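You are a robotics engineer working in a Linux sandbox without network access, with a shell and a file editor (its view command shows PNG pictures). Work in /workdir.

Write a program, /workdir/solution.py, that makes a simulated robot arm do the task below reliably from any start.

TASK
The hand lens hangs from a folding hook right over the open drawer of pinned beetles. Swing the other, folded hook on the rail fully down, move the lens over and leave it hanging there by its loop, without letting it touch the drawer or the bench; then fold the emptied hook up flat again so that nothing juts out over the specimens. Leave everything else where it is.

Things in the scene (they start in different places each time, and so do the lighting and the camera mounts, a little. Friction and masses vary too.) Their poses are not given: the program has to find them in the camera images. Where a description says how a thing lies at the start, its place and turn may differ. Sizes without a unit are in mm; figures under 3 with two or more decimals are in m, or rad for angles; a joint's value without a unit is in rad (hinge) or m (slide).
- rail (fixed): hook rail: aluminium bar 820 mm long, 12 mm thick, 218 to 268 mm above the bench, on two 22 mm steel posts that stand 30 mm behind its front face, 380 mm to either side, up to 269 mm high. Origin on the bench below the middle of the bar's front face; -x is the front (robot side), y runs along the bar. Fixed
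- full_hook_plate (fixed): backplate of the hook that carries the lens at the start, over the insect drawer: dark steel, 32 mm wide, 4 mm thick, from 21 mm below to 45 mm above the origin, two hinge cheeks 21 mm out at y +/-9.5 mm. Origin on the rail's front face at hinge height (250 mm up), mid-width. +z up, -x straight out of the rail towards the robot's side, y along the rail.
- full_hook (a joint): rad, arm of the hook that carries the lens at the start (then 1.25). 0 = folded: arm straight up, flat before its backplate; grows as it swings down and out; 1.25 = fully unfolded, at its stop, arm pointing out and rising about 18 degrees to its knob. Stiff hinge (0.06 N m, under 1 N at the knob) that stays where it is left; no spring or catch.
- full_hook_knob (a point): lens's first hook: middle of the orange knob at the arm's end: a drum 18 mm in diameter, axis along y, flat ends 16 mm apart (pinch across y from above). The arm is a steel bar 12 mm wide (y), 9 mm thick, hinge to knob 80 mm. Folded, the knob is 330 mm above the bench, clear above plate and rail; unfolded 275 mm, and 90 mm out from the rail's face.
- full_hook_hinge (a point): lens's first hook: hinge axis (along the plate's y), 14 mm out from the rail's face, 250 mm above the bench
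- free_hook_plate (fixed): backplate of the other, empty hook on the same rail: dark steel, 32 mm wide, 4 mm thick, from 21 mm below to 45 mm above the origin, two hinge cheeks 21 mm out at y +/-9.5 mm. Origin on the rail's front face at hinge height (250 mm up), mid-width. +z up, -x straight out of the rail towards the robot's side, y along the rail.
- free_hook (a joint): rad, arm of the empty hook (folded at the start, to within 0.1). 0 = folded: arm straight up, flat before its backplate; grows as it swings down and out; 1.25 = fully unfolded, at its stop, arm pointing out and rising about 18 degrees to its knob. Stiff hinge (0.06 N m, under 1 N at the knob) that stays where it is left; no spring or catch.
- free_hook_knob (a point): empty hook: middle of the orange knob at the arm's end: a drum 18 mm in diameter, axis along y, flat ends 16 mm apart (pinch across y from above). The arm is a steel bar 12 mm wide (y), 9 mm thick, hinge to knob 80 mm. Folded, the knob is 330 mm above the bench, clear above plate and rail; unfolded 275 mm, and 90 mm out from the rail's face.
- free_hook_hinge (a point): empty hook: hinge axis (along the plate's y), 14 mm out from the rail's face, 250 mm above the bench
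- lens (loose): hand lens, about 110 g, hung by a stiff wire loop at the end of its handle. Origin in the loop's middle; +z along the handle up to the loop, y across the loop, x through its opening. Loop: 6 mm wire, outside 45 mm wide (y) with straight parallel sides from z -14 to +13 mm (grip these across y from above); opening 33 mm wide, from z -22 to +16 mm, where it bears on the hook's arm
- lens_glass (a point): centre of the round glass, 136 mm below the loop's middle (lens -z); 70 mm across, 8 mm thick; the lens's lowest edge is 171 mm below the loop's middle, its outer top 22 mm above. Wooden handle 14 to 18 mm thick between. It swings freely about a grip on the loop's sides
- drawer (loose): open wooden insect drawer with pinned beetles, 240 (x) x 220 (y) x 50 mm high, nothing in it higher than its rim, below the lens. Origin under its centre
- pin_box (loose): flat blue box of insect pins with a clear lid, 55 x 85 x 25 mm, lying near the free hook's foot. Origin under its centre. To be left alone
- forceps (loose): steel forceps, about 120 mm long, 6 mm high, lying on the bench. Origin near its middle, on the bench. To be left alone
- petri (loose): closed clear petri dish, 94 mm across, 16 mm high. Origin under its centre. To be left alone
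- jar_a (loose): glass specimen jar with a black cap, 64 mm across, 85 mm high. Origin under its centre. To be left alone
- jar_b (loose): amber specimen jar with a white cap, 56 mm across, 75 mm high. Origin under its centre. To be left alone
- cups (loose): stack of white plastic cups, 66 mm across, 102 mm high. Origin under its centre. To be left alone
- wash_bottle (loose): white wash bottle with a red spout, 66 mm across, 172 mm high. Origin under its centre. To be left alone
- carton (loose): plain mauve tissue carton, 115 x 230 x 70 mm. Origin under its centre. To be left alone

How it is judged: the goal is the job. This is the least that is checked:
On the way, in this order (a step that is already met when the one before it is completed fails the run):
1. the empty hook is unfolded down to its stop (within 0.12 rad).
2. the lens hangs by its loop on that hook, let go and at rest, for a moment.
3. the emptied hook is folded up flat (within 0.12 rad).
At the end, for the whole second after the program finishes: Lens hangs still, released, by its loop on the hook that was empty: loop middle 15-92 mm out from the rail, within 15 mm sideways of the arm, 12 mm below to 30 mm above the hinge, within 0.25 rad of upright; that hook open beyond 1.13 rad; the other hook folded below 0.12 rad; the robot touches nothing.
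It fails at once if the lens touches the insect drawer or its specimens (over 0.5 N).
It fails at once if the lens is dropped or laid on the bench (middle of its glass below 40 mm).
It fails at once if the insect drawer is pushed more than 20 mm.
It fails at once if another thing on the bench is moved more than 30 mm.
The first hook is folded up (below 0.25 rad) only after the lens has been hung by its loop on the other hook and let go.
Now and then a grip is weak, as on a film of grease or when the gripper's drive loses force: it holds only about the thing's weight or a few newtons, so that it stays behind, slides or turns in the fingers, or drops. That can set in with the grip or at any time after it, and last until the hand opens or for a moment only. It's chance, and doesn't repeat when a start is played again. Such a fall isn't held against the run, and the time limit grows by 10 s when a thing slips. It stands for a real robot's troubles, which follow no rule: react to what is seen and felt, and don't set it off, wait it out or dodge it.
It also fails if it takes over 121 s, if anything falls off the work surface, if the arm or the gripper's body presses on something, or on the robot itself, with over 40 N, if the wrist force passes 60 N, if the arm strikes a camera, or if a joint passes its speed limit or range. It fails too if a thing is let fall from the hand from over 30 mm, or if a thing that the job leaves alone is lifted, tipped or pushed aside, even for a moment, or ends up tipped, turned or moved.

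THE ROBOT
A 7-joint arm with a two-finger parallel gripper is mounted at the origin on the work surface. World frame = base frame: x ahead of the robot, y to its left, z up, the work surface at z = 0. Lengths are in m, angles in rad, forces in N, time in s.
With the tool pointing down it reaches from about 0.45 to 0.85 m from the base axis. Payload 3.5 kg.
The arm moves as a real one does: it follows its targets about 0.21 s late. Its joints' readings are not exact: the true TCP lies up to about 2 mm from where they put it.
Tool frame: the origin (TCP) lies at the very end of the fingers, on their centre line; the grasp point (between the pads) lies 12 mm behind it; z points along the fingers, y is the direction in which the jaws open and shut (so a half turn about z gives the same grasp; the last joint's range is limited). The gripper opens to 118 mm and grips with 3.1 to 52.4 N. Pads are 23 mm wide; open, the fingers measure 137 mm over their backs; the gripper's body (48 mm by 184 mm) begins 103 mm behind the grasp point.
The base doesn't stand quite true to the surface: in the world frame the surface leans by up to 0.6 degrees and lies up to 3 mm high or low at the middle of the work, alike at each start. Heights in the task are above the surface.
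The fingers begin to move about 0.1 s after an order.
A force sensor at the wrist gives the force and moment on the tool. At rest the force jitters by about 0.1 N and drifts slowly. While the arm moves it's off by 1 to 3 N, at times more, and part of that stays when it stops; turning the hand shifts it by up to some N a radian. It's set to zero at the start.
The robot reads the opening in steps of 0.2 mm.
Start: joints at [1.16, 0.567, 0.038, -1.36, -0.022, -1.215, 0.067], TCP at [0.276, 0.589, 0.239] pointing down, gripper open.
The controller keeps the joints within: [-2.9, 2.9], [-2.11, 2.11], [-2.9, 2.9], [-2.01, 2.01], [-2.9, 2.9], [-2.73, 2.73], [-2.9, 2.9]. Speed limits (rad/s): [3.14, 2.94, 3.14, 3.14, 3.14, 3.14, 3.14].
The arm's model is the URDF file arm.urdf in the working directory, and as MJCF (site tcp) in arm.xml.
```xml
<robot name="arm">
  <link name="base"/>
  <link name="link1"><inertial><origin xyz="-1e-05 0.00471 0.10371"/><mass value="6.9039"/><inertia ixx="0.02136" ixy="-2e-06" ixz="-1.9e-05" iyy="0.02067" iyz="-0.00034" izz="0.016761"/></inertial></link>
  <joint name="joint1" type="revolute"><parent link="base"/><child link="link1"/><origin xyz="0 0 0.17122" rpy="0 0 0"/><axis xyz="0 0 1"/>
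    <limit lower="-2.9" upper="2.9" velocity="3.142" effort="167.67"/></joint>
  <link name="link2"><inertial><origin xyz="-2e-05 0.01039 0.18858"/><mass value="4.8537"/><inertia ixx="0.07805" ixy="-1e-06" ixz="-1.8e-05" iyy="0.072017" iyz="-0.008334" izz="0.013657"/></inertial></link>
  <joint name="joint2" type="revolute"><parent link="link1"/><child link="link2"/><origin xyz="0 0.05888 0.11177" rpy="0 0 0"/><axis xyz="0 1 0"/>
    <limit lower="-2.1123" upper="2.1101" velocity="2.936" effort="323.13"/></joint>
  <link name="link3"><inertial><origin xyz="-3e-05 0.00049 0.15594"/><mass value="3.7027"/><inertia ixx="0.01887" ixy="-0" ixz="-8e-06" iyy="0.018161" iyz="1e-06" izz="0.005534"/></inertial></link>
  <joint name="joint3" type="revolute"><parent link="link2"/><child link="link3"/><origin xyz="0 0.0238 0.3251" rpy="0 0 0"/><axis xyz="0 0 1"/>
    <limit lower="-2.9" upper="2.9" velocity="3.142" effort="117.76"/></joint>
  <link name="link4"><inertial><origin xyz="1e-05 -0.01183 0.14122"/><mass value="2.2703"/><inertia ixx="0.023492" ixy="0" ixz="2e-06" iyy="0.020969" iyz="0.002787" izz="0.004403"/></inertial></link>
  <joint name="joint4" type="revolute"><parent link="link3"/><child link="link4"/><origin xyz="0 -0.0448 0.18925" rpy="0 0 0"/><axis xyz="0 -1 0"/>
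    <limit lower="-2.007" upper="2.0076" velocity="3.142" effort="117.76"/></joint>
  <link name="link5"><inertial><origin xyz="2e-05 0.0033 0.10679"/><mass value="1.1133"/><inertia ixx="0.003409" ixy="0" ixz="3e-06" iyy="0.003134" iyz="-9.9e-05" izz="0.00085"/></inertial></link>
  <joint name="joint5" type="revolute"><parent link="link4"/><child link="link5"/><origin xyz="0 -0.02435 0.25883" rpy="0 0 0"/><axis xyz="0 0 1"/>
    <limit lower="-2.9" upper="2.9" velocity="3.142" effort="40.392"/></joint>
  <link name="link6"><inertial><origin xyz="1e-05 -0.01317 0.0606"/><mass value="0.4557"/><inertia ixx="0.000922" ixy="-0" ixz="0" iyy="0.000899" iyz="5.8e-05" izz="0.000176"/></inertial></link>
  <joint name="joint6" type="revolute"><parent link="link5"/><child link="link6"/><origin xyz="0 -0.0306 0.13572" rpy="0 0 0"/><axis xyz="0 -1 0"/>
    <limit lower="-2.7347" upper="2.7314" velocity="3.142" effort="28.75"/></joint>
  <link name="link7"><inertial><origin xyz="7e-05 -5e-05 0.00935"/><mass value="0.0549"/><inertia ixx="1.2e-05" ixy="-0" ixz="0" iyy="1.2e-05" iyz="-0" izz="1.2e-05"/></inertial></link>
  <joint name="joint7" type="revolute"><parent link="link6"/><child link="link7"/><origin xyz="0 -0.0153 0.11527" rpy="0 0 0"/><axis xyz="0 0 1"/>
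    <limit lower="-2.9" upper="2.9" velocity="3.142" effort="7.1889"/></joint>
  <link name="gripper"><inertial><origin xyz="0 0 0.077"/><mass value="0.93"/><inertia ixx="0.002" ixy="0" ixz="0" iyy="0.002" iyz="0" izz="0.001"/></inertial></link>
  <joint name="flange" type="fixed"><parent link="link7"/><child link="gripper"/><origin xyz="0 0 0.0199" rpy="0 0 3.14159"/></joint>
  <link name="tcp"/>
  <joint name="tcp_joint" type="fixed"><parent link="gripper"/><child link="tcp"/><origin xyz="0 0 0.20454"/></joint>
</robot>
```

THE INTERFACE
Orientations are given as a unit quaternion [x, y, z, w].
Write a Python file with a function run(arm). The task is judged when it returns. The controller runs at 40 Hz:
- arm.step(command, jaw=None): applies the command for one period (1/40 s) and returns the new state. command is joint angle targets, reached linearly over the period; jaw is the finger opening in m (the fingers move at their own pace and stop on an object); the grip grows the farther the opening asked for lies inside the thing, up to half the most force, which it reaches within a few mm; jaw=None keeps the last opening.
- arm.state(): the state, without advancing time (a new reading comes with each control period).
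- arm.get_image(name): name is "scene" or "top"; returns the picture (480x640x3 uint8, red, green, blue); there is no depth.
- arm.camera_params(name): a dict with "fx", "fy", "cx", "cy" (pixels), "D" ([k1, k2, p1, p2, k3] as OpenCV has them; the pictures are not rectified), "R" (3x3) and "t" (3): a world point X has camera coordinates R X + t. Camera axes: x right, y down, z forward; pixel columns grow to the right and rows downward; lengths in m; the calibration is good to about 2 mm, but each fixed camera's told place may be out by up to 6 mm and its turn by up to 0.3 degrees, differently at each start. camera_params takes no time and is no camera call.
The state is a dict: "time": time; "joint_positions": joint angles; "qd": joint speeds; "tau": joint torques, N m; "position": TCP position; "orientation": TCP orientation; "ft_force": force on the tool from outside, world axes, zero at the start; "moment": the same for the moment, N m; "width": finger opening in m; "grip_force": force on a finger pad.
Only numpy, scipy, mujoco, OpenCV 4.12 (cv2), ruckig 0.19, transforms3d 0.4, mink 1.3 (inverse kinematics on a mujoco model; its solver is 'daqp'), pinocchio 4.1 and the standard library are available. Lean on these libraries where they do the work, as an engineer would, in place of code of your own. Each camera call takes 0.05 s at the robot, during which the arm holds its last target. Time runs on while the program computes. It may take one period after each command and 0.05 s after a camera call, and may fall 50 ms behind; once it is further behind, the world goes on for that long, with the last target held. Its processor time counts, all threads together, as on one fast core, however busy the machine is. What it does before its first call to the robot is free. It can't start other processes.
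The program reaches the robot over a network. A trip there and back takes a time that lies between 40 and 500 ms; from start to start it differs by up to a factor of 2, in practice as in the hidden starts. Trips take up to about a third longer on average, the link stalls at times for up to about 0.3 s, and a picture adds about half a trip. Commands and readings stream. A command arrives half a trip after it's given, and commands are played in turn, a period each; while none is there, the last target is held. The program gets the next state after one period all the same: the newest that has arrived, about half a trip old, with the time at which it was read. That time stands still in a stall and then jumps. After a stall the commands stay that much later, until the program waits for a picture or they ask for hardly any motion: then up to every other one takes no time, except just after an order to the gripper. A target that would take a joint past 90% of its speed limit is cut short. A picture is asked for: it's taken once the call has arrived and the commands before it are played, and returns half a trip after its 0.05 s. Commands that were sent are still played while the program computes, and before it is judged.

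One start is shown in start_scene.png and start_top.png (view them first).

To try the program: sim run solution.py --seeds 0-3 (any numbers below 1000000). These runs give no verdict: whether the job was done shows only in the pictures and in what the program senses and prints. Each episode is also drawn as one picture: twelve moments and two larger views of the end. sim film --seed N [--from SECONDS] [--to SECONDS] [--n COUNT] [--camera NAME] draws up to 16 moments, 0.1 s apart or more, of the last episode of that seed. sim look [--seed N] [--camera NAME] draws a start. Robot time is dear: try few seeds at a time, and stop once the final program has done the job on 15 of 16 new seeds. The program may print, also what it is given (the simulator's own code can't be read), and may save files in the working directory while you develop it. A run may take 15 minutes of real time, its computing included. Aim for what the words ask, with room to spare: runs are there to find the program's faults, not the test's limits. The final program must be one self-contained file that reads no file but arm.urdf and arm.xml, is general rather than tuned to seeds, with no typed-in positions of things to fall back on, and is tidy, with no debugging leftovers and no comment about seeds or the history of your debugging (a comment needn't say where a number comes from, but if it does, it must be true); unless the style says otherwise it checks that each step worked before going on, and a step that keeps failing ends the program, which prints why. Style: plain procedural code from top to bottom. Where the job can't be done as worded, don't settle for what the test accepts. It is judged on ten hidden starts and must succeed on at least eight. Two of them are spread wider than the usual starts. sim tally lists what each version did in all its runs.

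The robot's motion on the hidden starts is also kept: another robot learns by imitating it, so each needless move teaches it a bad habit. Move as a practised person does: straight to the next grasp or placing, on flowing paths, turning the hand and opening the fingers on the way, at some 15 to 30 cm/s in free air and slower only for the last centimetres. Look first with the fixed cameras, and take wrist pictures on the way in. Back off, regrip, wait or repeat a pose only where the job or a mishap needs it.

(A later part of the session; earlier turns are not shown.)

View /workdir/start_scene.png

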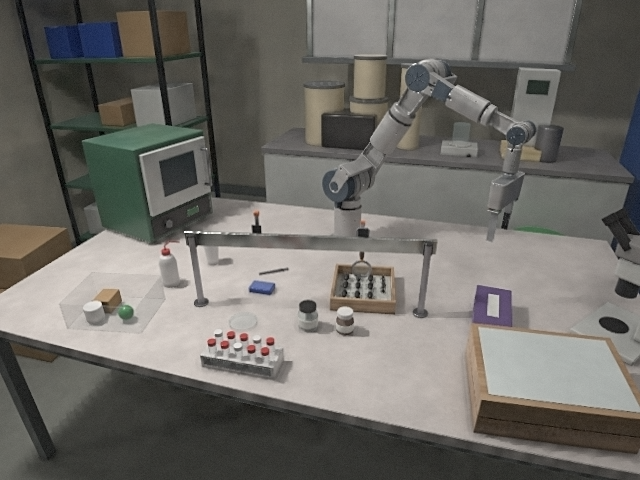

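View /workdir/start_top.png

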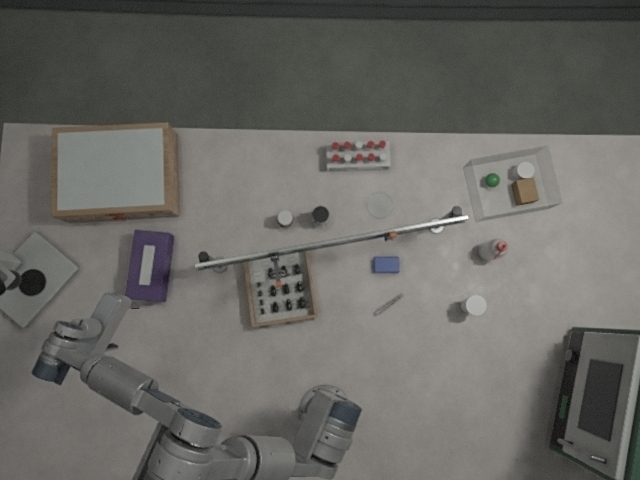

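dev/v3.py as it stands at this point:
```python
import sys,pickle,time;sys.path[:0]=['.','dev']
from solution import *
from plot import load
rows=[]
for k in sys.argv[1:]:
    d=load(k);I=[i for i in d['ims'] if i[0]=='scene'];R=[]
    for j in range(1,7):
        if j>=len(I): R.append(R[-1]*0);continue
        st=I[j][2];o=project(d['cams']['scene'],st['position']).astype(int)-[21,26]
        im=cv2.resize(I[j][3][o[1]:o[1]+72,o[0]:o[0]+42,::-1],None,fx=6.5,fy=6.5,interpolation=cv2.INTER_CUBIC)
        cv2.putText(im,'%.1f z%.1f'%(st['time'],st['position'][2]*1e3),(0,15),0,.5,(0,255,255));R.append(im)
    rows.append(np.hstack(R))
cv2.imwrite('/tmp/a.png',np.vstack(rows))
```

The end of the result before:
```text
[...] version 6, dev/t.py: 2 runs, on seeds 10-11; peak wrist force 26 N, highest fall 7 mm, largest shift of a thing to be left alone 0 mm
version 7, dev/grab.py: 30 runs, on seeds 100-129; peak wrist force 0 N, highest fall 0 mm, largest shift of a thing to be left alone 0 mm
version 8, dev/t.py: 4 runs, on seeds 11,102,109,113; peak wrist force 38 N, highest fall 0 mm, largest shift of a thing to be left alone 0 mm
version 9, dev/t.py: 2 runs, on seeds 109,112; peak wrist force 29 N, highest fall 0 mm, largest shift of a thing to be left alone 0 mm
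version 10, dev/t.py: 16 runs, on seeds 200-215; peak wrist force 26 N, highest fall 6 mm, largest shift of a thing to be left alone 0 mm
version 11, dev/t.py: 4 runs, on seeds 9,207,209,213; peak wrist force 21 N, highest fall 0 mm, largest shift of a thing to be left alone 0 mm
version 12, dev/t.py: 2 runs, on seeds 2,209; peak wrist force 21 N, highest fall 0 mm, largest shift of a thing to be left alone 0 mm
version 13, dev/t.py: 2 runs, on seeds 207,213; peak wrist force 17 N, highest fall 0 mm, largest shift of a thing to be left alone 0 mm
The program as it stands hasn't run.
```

```bash
cd /workdir && sed -n 300,336p solution.py; python dev/plot.py 069626; python dev/v3.py 069626; cat dev/log.py
```

View /tmp/p.png

View /tmp/a.png

```text
        seen = ~hidden(eye, pieces.mean(2), [RAIL_BOX, PLATE_BOX])
        scores += (merit(*across(grey, project(cam, to_world(hook, pieces)), outward * np.array(offsets))) * seen).sum(1)
    best = scores.argmax()
    x, y, z = places[best]
    return SimpleNamespace(out=-x, aside=y, height=z, swing=swings[best], twist=twist, score=scores[best])


def find_hung_lens(cam, image, hook, twists=(0.0,)):
    """How a lens hangs on this hook, or None. It counts as twisted only where that fits plainly better."""
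    fits = []
    for twist in twists:
        play = max(1, round((0.0195 * np.cos(twist) - 0.011) / 0.002))   # a twisted loop has less room on the arm
        places = [hanging_at(out) + [0, 0.002 * y, 0] for out in np.arange(0.020, 0.086, 0.002) for y in range(-play, play + 1)]
        fits.append(best_lens_pose(cam, image, hook, places, twist=twist))
    rough = max(fits, key=lambda fit: fit.score - 3 * (abs(fit.twist) > 0.01))
    places = [hanging_at(rough.out + x) + [0, rough.aside + y, 0] for x, y in itertools.product((-0.001, 0, 0.001), repeat=2)]
    lens = best_lens_pose(cam, image, hook, places, np.linspace(-0.2, 0.2, 11), rough.twist)
    return lens if lens.score > LENS_SEEN else None


def find_slide(cam, image, hook, expected, tilt):
    """How far the held lens has plainly slid below its expected place (0 if it has not), or None if it is not there."""
    swings = np.linspace(0, tilt, 1 + round(abs(tilt) / 0.05))
    kept, slid = (best_lens_pose(cam, image, hook, [expected + [0, y, -slide] for slide in slides for y in (-0.002, 0, 0.002)], swings)
                  for slides in (np.arange(-0.004, 0.0045, 0.001), np.arange(0.005, 0.028, 0.001)))
    if max(kept.score, slid.score) < LENS_SEEN:
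        return None
    return expected[2] - slid.height if slid.score > kept.score + 6 else 0.0


def glass_moved(cam, before, after, hook):
    """Whether two pictures differ where the glass of a lens on this hook would be."""
    x, y = project(cam, to_world(hook, hanging_at(HANG_OUT) - GLASS_BELOW_LOOP * UP)).astype(int)
    change = cv2.GaussianBlur((log_grey(after) - log_grey(before))[y - 20:y + 20, x - 20:x + 20], (0, 0), 0.7)
    return np.percentile(np.abs(change - np.median(change)), 99) > 0.09



import pickle as _pk, time as _tm, traceback as _tb, builtins as _bi
_run = run
class _Log:
    def __init__(s, arm): s.a=arm; s.rows=[]; s.ims=[]; s.notes=[]; s.jaw=0.118
    def step(s, q, jaw=None):
        st=s.a.step(q,jaw)
        if jaw is not None: s.jaw=jaw
        s.rows.append((np.array(q),s.jaw,st)); return st
    def state(s): return s.a.state()
    def camera_params(s,n): return s.a.camera_params(n)
    def get_image(s,n):
        im=s.a.get_image(n); s.ims.append((n,len(s.rows),s.a.state(),im)); return im
def run(arm):
    L=_Log(arm)
    try: _run(L)
    except Exception: print(_tb.format_exc())
    cams={n:arm.camera_params(n) for n in('scene','top')}
    key='%06d'%(abs(cams['top']['t'][0])*1e7%1e6)
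    _pk.dump(dict(rows=L.rows,ims=L.ims,cams=cams),open(f'/workdir/data/r{key}.pkl','wb'))
    print('LOG',key)
```

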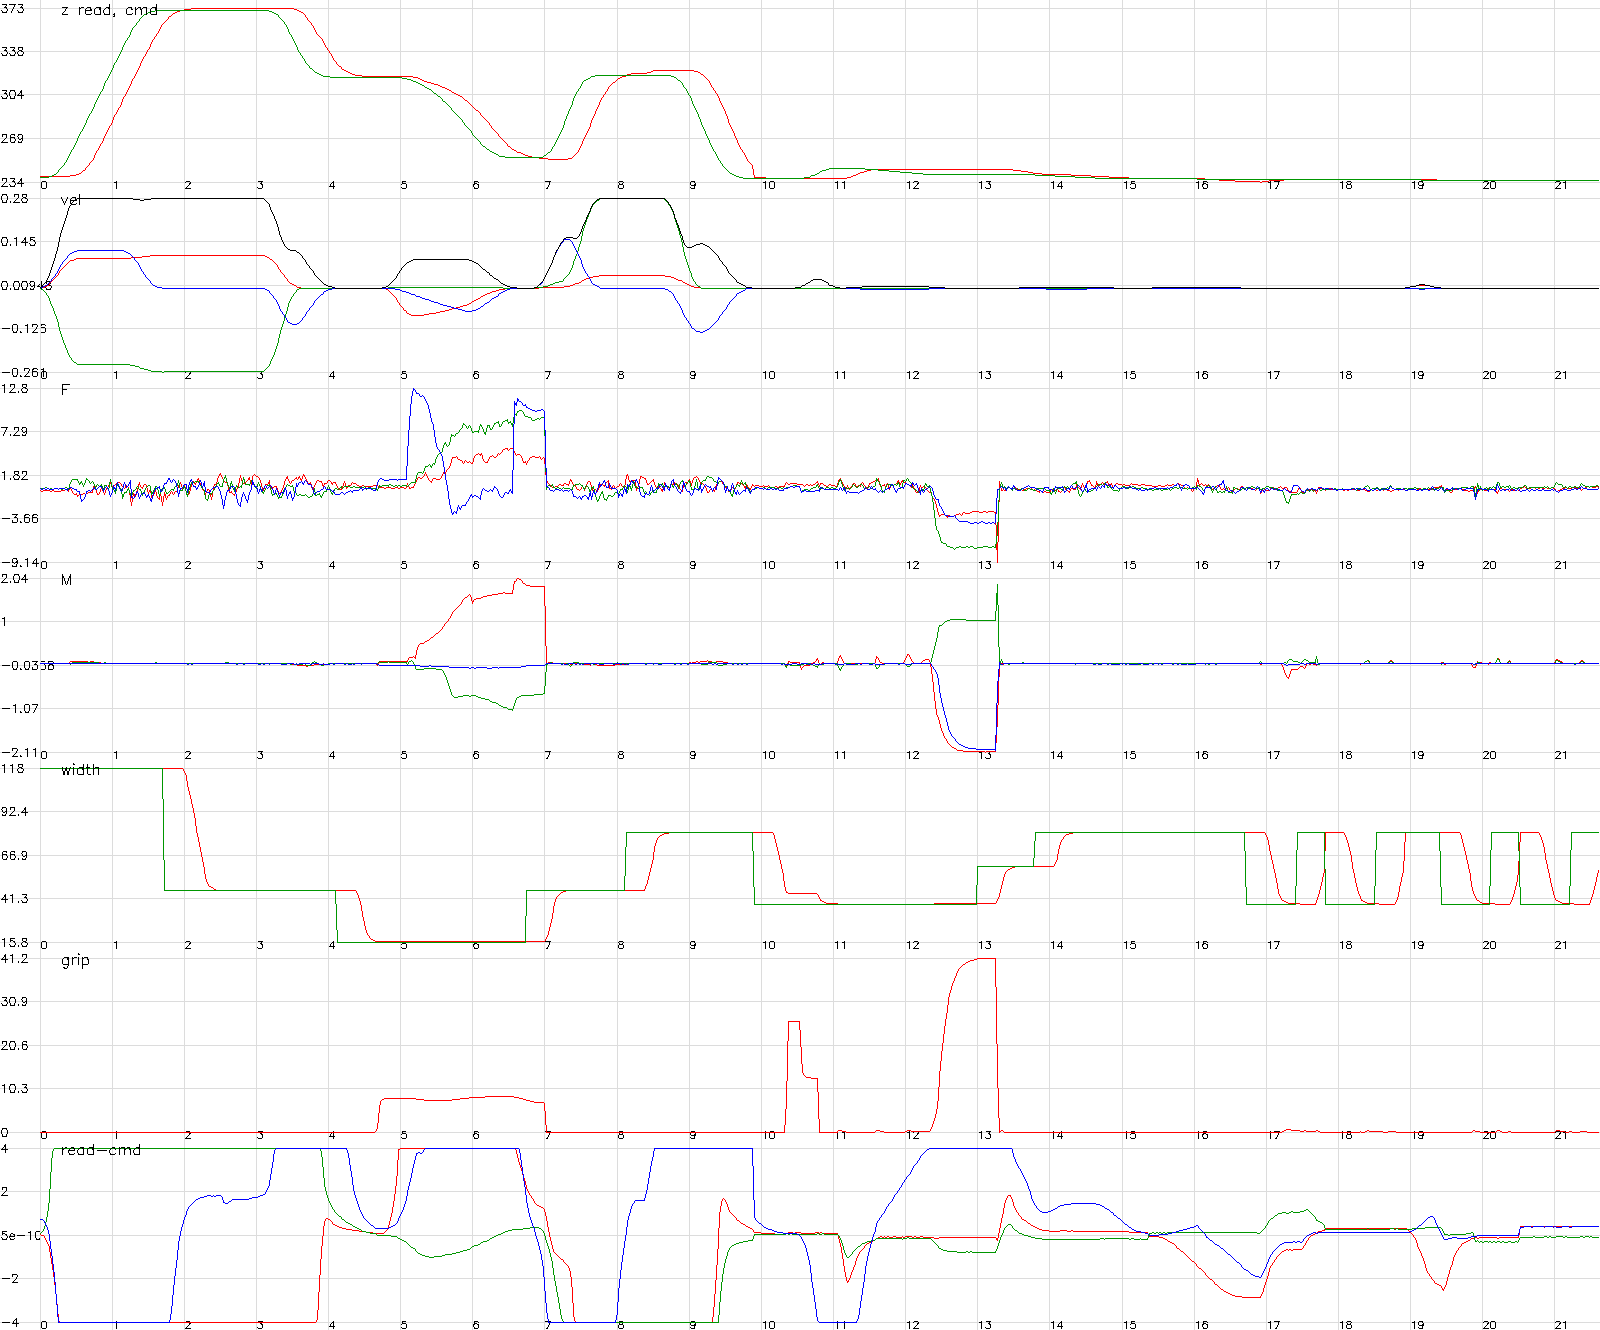

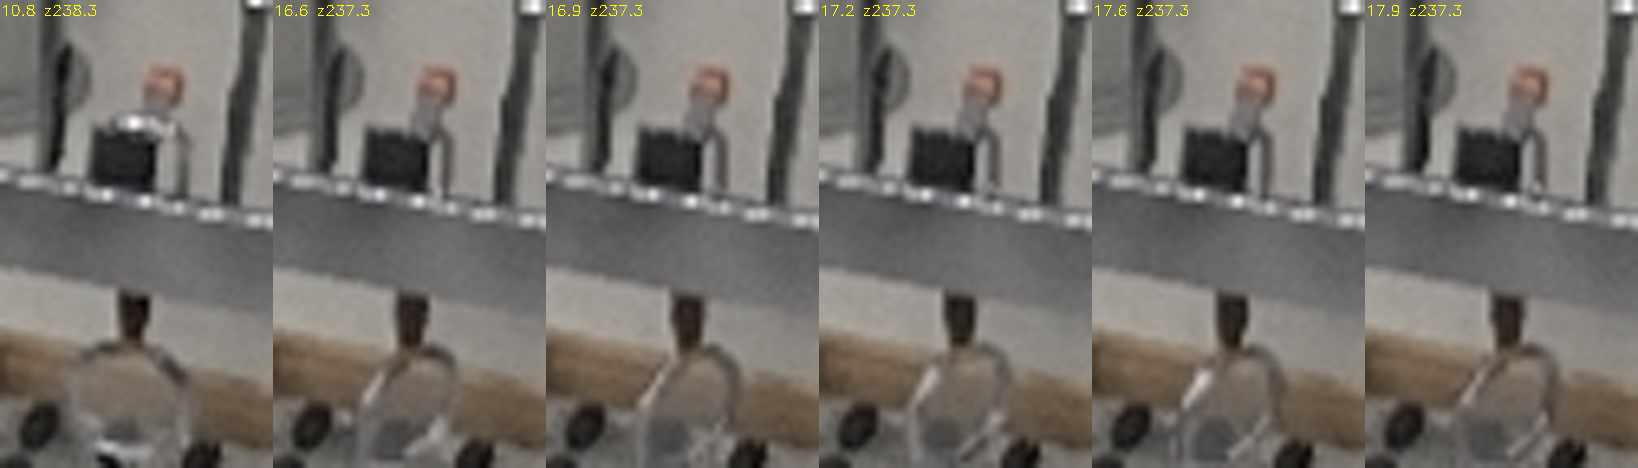

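```bash
cd /workdir && ls -lt --time-style=full-iso data | head -30; cat dev/a5.py; cat > dev/a9.py <<'E'
import pickle,glob,os,numpy as np
fs=sorted(glob.glob('data/r*.pkl'),key=os.path.getmtime)
for f in fs:
    d=pickle.load(open(f,'rb')); rows=d['rows']
    if not rows: continue
    j=np.array([r[1] for r in rows]); w=np.array([r[2]['width'] for r in rows]); g=np.array([r[2]['grip_force'] for r in rows])
    i=np.nonzero(np.abs(j-.038)<1e-6)[0]
    if not len(i): continue
    i0=i[0]; k=i0+np.argmax(g[i0:]>5)
    p=rows[k][2]['position']
    print(f[6:12],p.round(3),'w',(w[k:k+120:8]*1e3).round(1),'g',g[k:k+120:8].round(0).astype(int))
E
python dev/a9.py | cut -c1-250
```

```text
total 462864
-rw-r--r-- 1 agent agent 62332971 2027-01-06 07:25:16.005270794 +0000 r069626.pkl
-rw-r--r-- 1 agent agent 32985921 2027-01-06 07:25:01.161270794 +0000 r073230.pkl
-rw-r--r-- 1 agent agent 23912678 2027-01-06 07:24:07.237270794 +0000 r041679.pkl
-rw-r--r-- 1 agent agent 19194585 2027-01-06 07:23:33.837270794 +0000 r480021.pkl
-rw-r--r-- 1 agent agent 28429135 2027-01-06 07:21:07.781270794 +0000 r356683.pkl
-rw-r--r-- 1 agent agent  9856067 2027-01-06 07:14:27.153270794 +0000 r056498.pkl
-rw-r--r-- 1 agent agent  6999381 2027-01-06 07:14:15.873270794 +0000 r432617.pkl
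-rw-r--r-- 1 agent agent  7008201 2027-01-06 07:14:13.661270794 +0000 r322901.pkl
-rw-r--r-- 1 agent agent  8949622 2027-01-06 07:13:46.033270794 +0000 r112101.pkl
-rw-r--r-- 1 agent agent  7000641 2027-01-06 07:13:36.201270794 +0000 r109744.pkl
-rw-r--r-- 1 agent agent  7019541 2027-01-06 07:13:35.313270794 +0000 r161975.pkl
-rw-r--r-- 1 agent agent  6994341 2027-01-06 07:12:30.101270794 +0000 r454018.pkl
-rw-r--r-- 1 agent agent  6997491 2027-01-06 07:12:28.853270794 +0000 r485670.pkl
-rw-r--r-- 1 agent agent  7015131 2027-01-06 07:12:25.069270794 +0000 r057630.pkl
-rw-r--r-- 1 agent agent  7022691 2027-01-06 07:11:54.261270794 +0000 r409026.pkl
-rw-r--r-- 1 agent agent  7038441 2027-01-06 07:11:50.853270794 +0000 r165614.pkl
-rw-r--r-- 1 agent agent  7021431 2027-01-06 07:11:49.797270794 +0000 r151495.pkl
-rw-r--r-- 1 agent agent  6983001 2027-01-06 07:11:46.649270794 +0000 r060326.pkl
-rw-r--r-- 1 agent agent  8860151 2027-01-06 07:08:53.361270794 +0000 r218936.pkl
-rw-r--r-- 1 agent agent  6997491 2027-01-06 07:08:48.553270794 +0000 r154160.pkl
-rw-r--r-- 1 agent agent  7041591 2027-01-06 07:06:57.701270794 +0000 r404616.pkl
-rw-r--r-- 1 agent agent  7023321 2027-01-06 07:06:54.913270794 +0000 r484839.pkl
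-rw-r--r-- 1 agent agent  7010721 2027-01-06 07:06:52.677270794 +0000 r258621.pkl
-rw-r--r-- 1 agent agent  1844693 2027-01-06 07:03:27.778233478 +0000 g585697.pkl
-rw-r--r-- 1 agent agent  1844693 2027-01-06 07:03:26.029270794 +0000 g166550.pkl
-rw-r--r-- 1 agent agent  1844693 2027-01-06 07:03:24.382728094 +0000 g118812.pkl
-rw-r--r-- 1 agent agent  1844693 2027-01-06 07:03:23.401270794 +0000 g254709.pkl
-rw-r--r-- 1 agent agent  1844693 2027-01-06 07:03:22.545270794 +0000 g448109.pkl
-rw-r--r-- 1 agent agent  1844693 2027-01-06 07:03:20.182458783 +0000 g459436.pkl
import sys;sys.path.insert(0,'dev')
from plot import *
P=[]
for k in sys.argv[1:]:
    d=load(k);a=np.argmax(d['jaw']==.038);s=slice(a,a+330)
    P+= [panel(np.c_[d['width'],d['jaw']][s].clip(.0425,.0455)*1e3,k+' width',a,H=130),panel(np.c_[d['grip_force'],d['ft_force'][:,2],d['ft_force'][:,0]][s],'grip Fz Fx',a,H=130)]
cv2.imwrite('/tmp/p.png',np.vstack(P))
423826 [ 0.56  -0.222  0.234] w [44.2 44.  44.  44.  44.  44.  44.  44.  44.  44.  44.  44.  44.  44.
 44. ] g [26 26 26 26 26 26 26 26 26 26 26 26 26 26 26]
239059 [0.595 0.233 0.236] w [44.2 44.2 44.2 44.2 43.8 43.8 43.8 43.8 43.8 43.8 43.8 43.8 43.8 43.8
 43.8] g [26 26 26 26 26 26 26 26 26 26 26 26 26 26 26]
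279808 [ 0.476 -0.075  0.235] w [44.2 44.2 44.2 44.2 44.2 44.2 44.2 44.2 44.2 44.2 44.2 44.2 44.2 44.2
 44.2] g [26 26 26 26 26 26 26 26 26 26 26 26 26 26 26]
230623 [ 0.552 -0.079  0.236] w [44.4 44.2 44.2 44.2 44.2 44.2 44.2 44.2 44.2 44.2 44.2 44.2 44.2 44.2
 44.2] g [26 26 26 26 26 26 26 26 26 26 26 26 26 26 26]
025122 [0.483 0.152 0.235] w [44.2 44.2 44.2 44.2 44.2 44.2 44.2 44.2 44.2 44.2 44.2 44.2 44.2 44.2
 44.2] g [26 26 26 26 26 26 26 26 26 26 26 26 26 26 26]
091419 [0.487 0.111 0.235] w [44.4 44.2 44.2 45.4 45.9 45.9 45.9 45.9 45.9 62.1 80.  63.9 44.2 44.2
 44.2] g [26 26 26  0  0  0  0  0  0  0  0  0 26 26 26]
018718 [ 0.553 -0.157  0.234] w [44.2 44.2 44.2 44.2 44.2 44.2 44.2 47.  47.  47.  44.4 38.1 40.7 80.
 80. ] g [26 26 26 26 26 26 26  0  0  0  0  0  0  0  0]
258621 [ 0.391 -0.247  0.235] w [44.4 44.2 44.2 44.2 44.2 44.2 44.2 44.2 44.2 44.2 44.2 44.2 44.2 44.2
 44.2] g [26 26 26 26 26 26 26 26 26 26 26 26 26 26 26]
484839 [ 0.414 -0.24   0.235] w [44.7 44.2 44.2 44.2 44.2 44.2 44.2 44.2 44.2 44.2 44.2 44.2 44.2 44.
 44. ] g [ 5 26 26 26 26 26 26 26 26 26 26 26 26 26 26]
404616 [0.466 0.095 0.234] w [44.2 44.2 44.2 44.2 44.2 44.2 44.2 44.2 44.2 44.2 44.2 44.2 44.2 44.2
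 44.2] g [26 26 26 26 26 26 26 26 26 26 26 26 26 26 26]
154160 [0.419 0.183 0.236] w [44.2 44.2 44.2 44.2 44.2 44.2 44.2 44.2 44.2 44.2 44.2 44.2 44.2 44.2
 44.2] g [26 26 26 26 26 26 26 26 26 26 26 26 26 26 26]
218936 [0.465 0.263 0.236] w [44.2 44.2 44.2 44.2 44.2 44.2 44.2 44.2 44.2 44.2 44.2 44.2 44.2 44.2
 44.2] g [26 26 26 26 26 26 26 26 26 26 26 26 26 26 26]
060326 [ 0.461 -0.07   0.237] w [44.4 44.2 44.2 44.2 44.2 44.2 44.2 44.2 44.2 44.2 44.2 44.2 44.2 44.2
 44.2] g [26 26 26 26 26 26 26 26 26 26 26 26 26 26 26]
151495 [0.478 0.176 0.235] w [44.4 44.2 44.2 44.2 44.2 44.2 44.2 44.2 44.2 44.2 44.2 44.2 44.2 44.2
 44.2] g [26 26 26 26 26 26 26 26 26 26 26 26 26 26 26]
165614 [0.568 0.193 0.235] w [44.2 44.2 44.2 44.2 44.2 44.2 44.2 44.2 44.2 44.2 44.2 44.2 44.2 44.2
 44.2] g [26 26 26 26 26 26 26 26 26 26 26 26 26 26 26]
409026 [0.445 0.246 0.235] w [44.4 44.2 44.4 44.4 43.8 43.8 43.8 43.8 43.8 43.8 43.8 43.8 43.8 43.8
 43.8] g [26 20 15 15 26 26 26 26 26 26 26 26 26 26 26]
057630 [0.514 0.063 0.237] w [44.2 44.2 44.2 44.2 44.2 44.2 44.2 44.2 44.2 44.2 44.2 44.2 44.2 44.2
 44.2] g [26 26 26 26 26 26 26 26 26 26 26 26 26 26 26]
485670 [0.448 0.188 0.237] w [44.4 44.4 44.7 44.7 44.2 44.2 44.2 44.2 44.2 44.2 44.2 44.2 44.2 44.2
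 44.2] g [26 11  5  5 26 26 26 26 26 26 26 26 26 26 26]
454018 [ 0.493 -0.203  0.236] w [44.2 44.2 44.2 44.2 44.2 44.2 44.2 44.2 44.2 44.2 44.2 44.2 44.2 44.2
 44.2] g [26 26 26 26 26 26 26 26 26 26 26 26 26 26 26]
161975 [ 0.491 -0.088  0.235] w [44.4 44.2 44.2 44.2 44.2 44.2 44.2 44.2 44.2 44.2 44.2 44.2 44.2 44.2
 44.2] g [26 26 26 26 26 26 26 26 26 26 26 26 26 26 26]
109744 [ 0.456 -0.152  0.235] w [44.2 44.2 44.2 44.2 44.2 44.2 44.2 44.2 44.2 44.2 44.2 44.2 44.2 44.2
 44.2] g [26 26 26 26 26 26 26 26 26 26 26 26 26 26 26]
112101 [0.404 0.196 0.236] w [44.2 44.2 44.2 44.2 44.2 44.2 44.2 44.2 44.2 58.5 80.  65.6 44.2 44.2
 44.2] g [26 26 26 26 26 26 26 26 26  0  0  0 26 26 26]
322901 [ 0.429 -0.162  0.234] w [44.2 44.2 44.2 44.2 44.2 44.2 44.2 44.2 44.2 44.2 44.2 44.2 44.2 44.2
 44.2] g [26 26 26 26 26 26 26 26 26 26 26 26 26 26 26]
432617 [ 0.513 -0.207  0.237] w [44.2 44.2 44.2 44.2 44.2 44.2 44.2 44.2 44.2 44.2 44.2 44.2 44.2 44.2
 44.2] g [26 26 26 26 26 26 26 26 26 26 26 26 26 26 26]
056498 [0.53  0.081 0.235] w [44.2 44.  44.  44.  44.  44.  44.  44.  42.1 42.1 42.1 42.1 42.1 42.1
 42.1] g [26 26 26 26 26 26 26 26 26 26 26 26 26 26 26]
356683 [0.447 0.241 0.235] w [44.4 44.2 44.2 44.2 44.2 44.2 44.2 44.2 44.2 44.2 44.2 44.2 44.2 44.2
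 44.2] g [26 26 26 26 26 26 26 26 26 26 26 26 26 26 26]
480021 [ 0.457 -0.244  0.235] w [44.4 44.2 44.2 44.2 44.2 44.2 44.2 44.2 44.2 44.2 44.2 44.2 44.2 44.2
 44.2] g [26 26 26 26 26 26 26 26 26 26 26 26 26 26 26]
041679 [ 0.466 -0.232  0.235] w [44.7 44.2 44.2 44.2 44.2 44.2 44.2 44.2 44.2 44.2 44.2 44.2 44.2 44.2
 44.2] g [ 5 26 26 26 26 26 26 26 26 26 26 26 26 26 26]
073230 [ 0.472 -0.057  0.238] w [44.2 44.  44.  44.  44.  44.  44.  44.  44.  44.  44.  44.  44.  44.
 44. ] g [26 26 26 26 26 26 26 26 26 26 26 26 26 26 26]
069626 [0.547 0.211 0.237] w [44.7 44.2 44.  38.1 37.9 37.9 37.9 37.9 37.9 37.9 37.9 38.3 38.3 38.3
 38.3] g [ 7 18 13  0  0  0  0  0  0  0  0 26 39 41 41]
```

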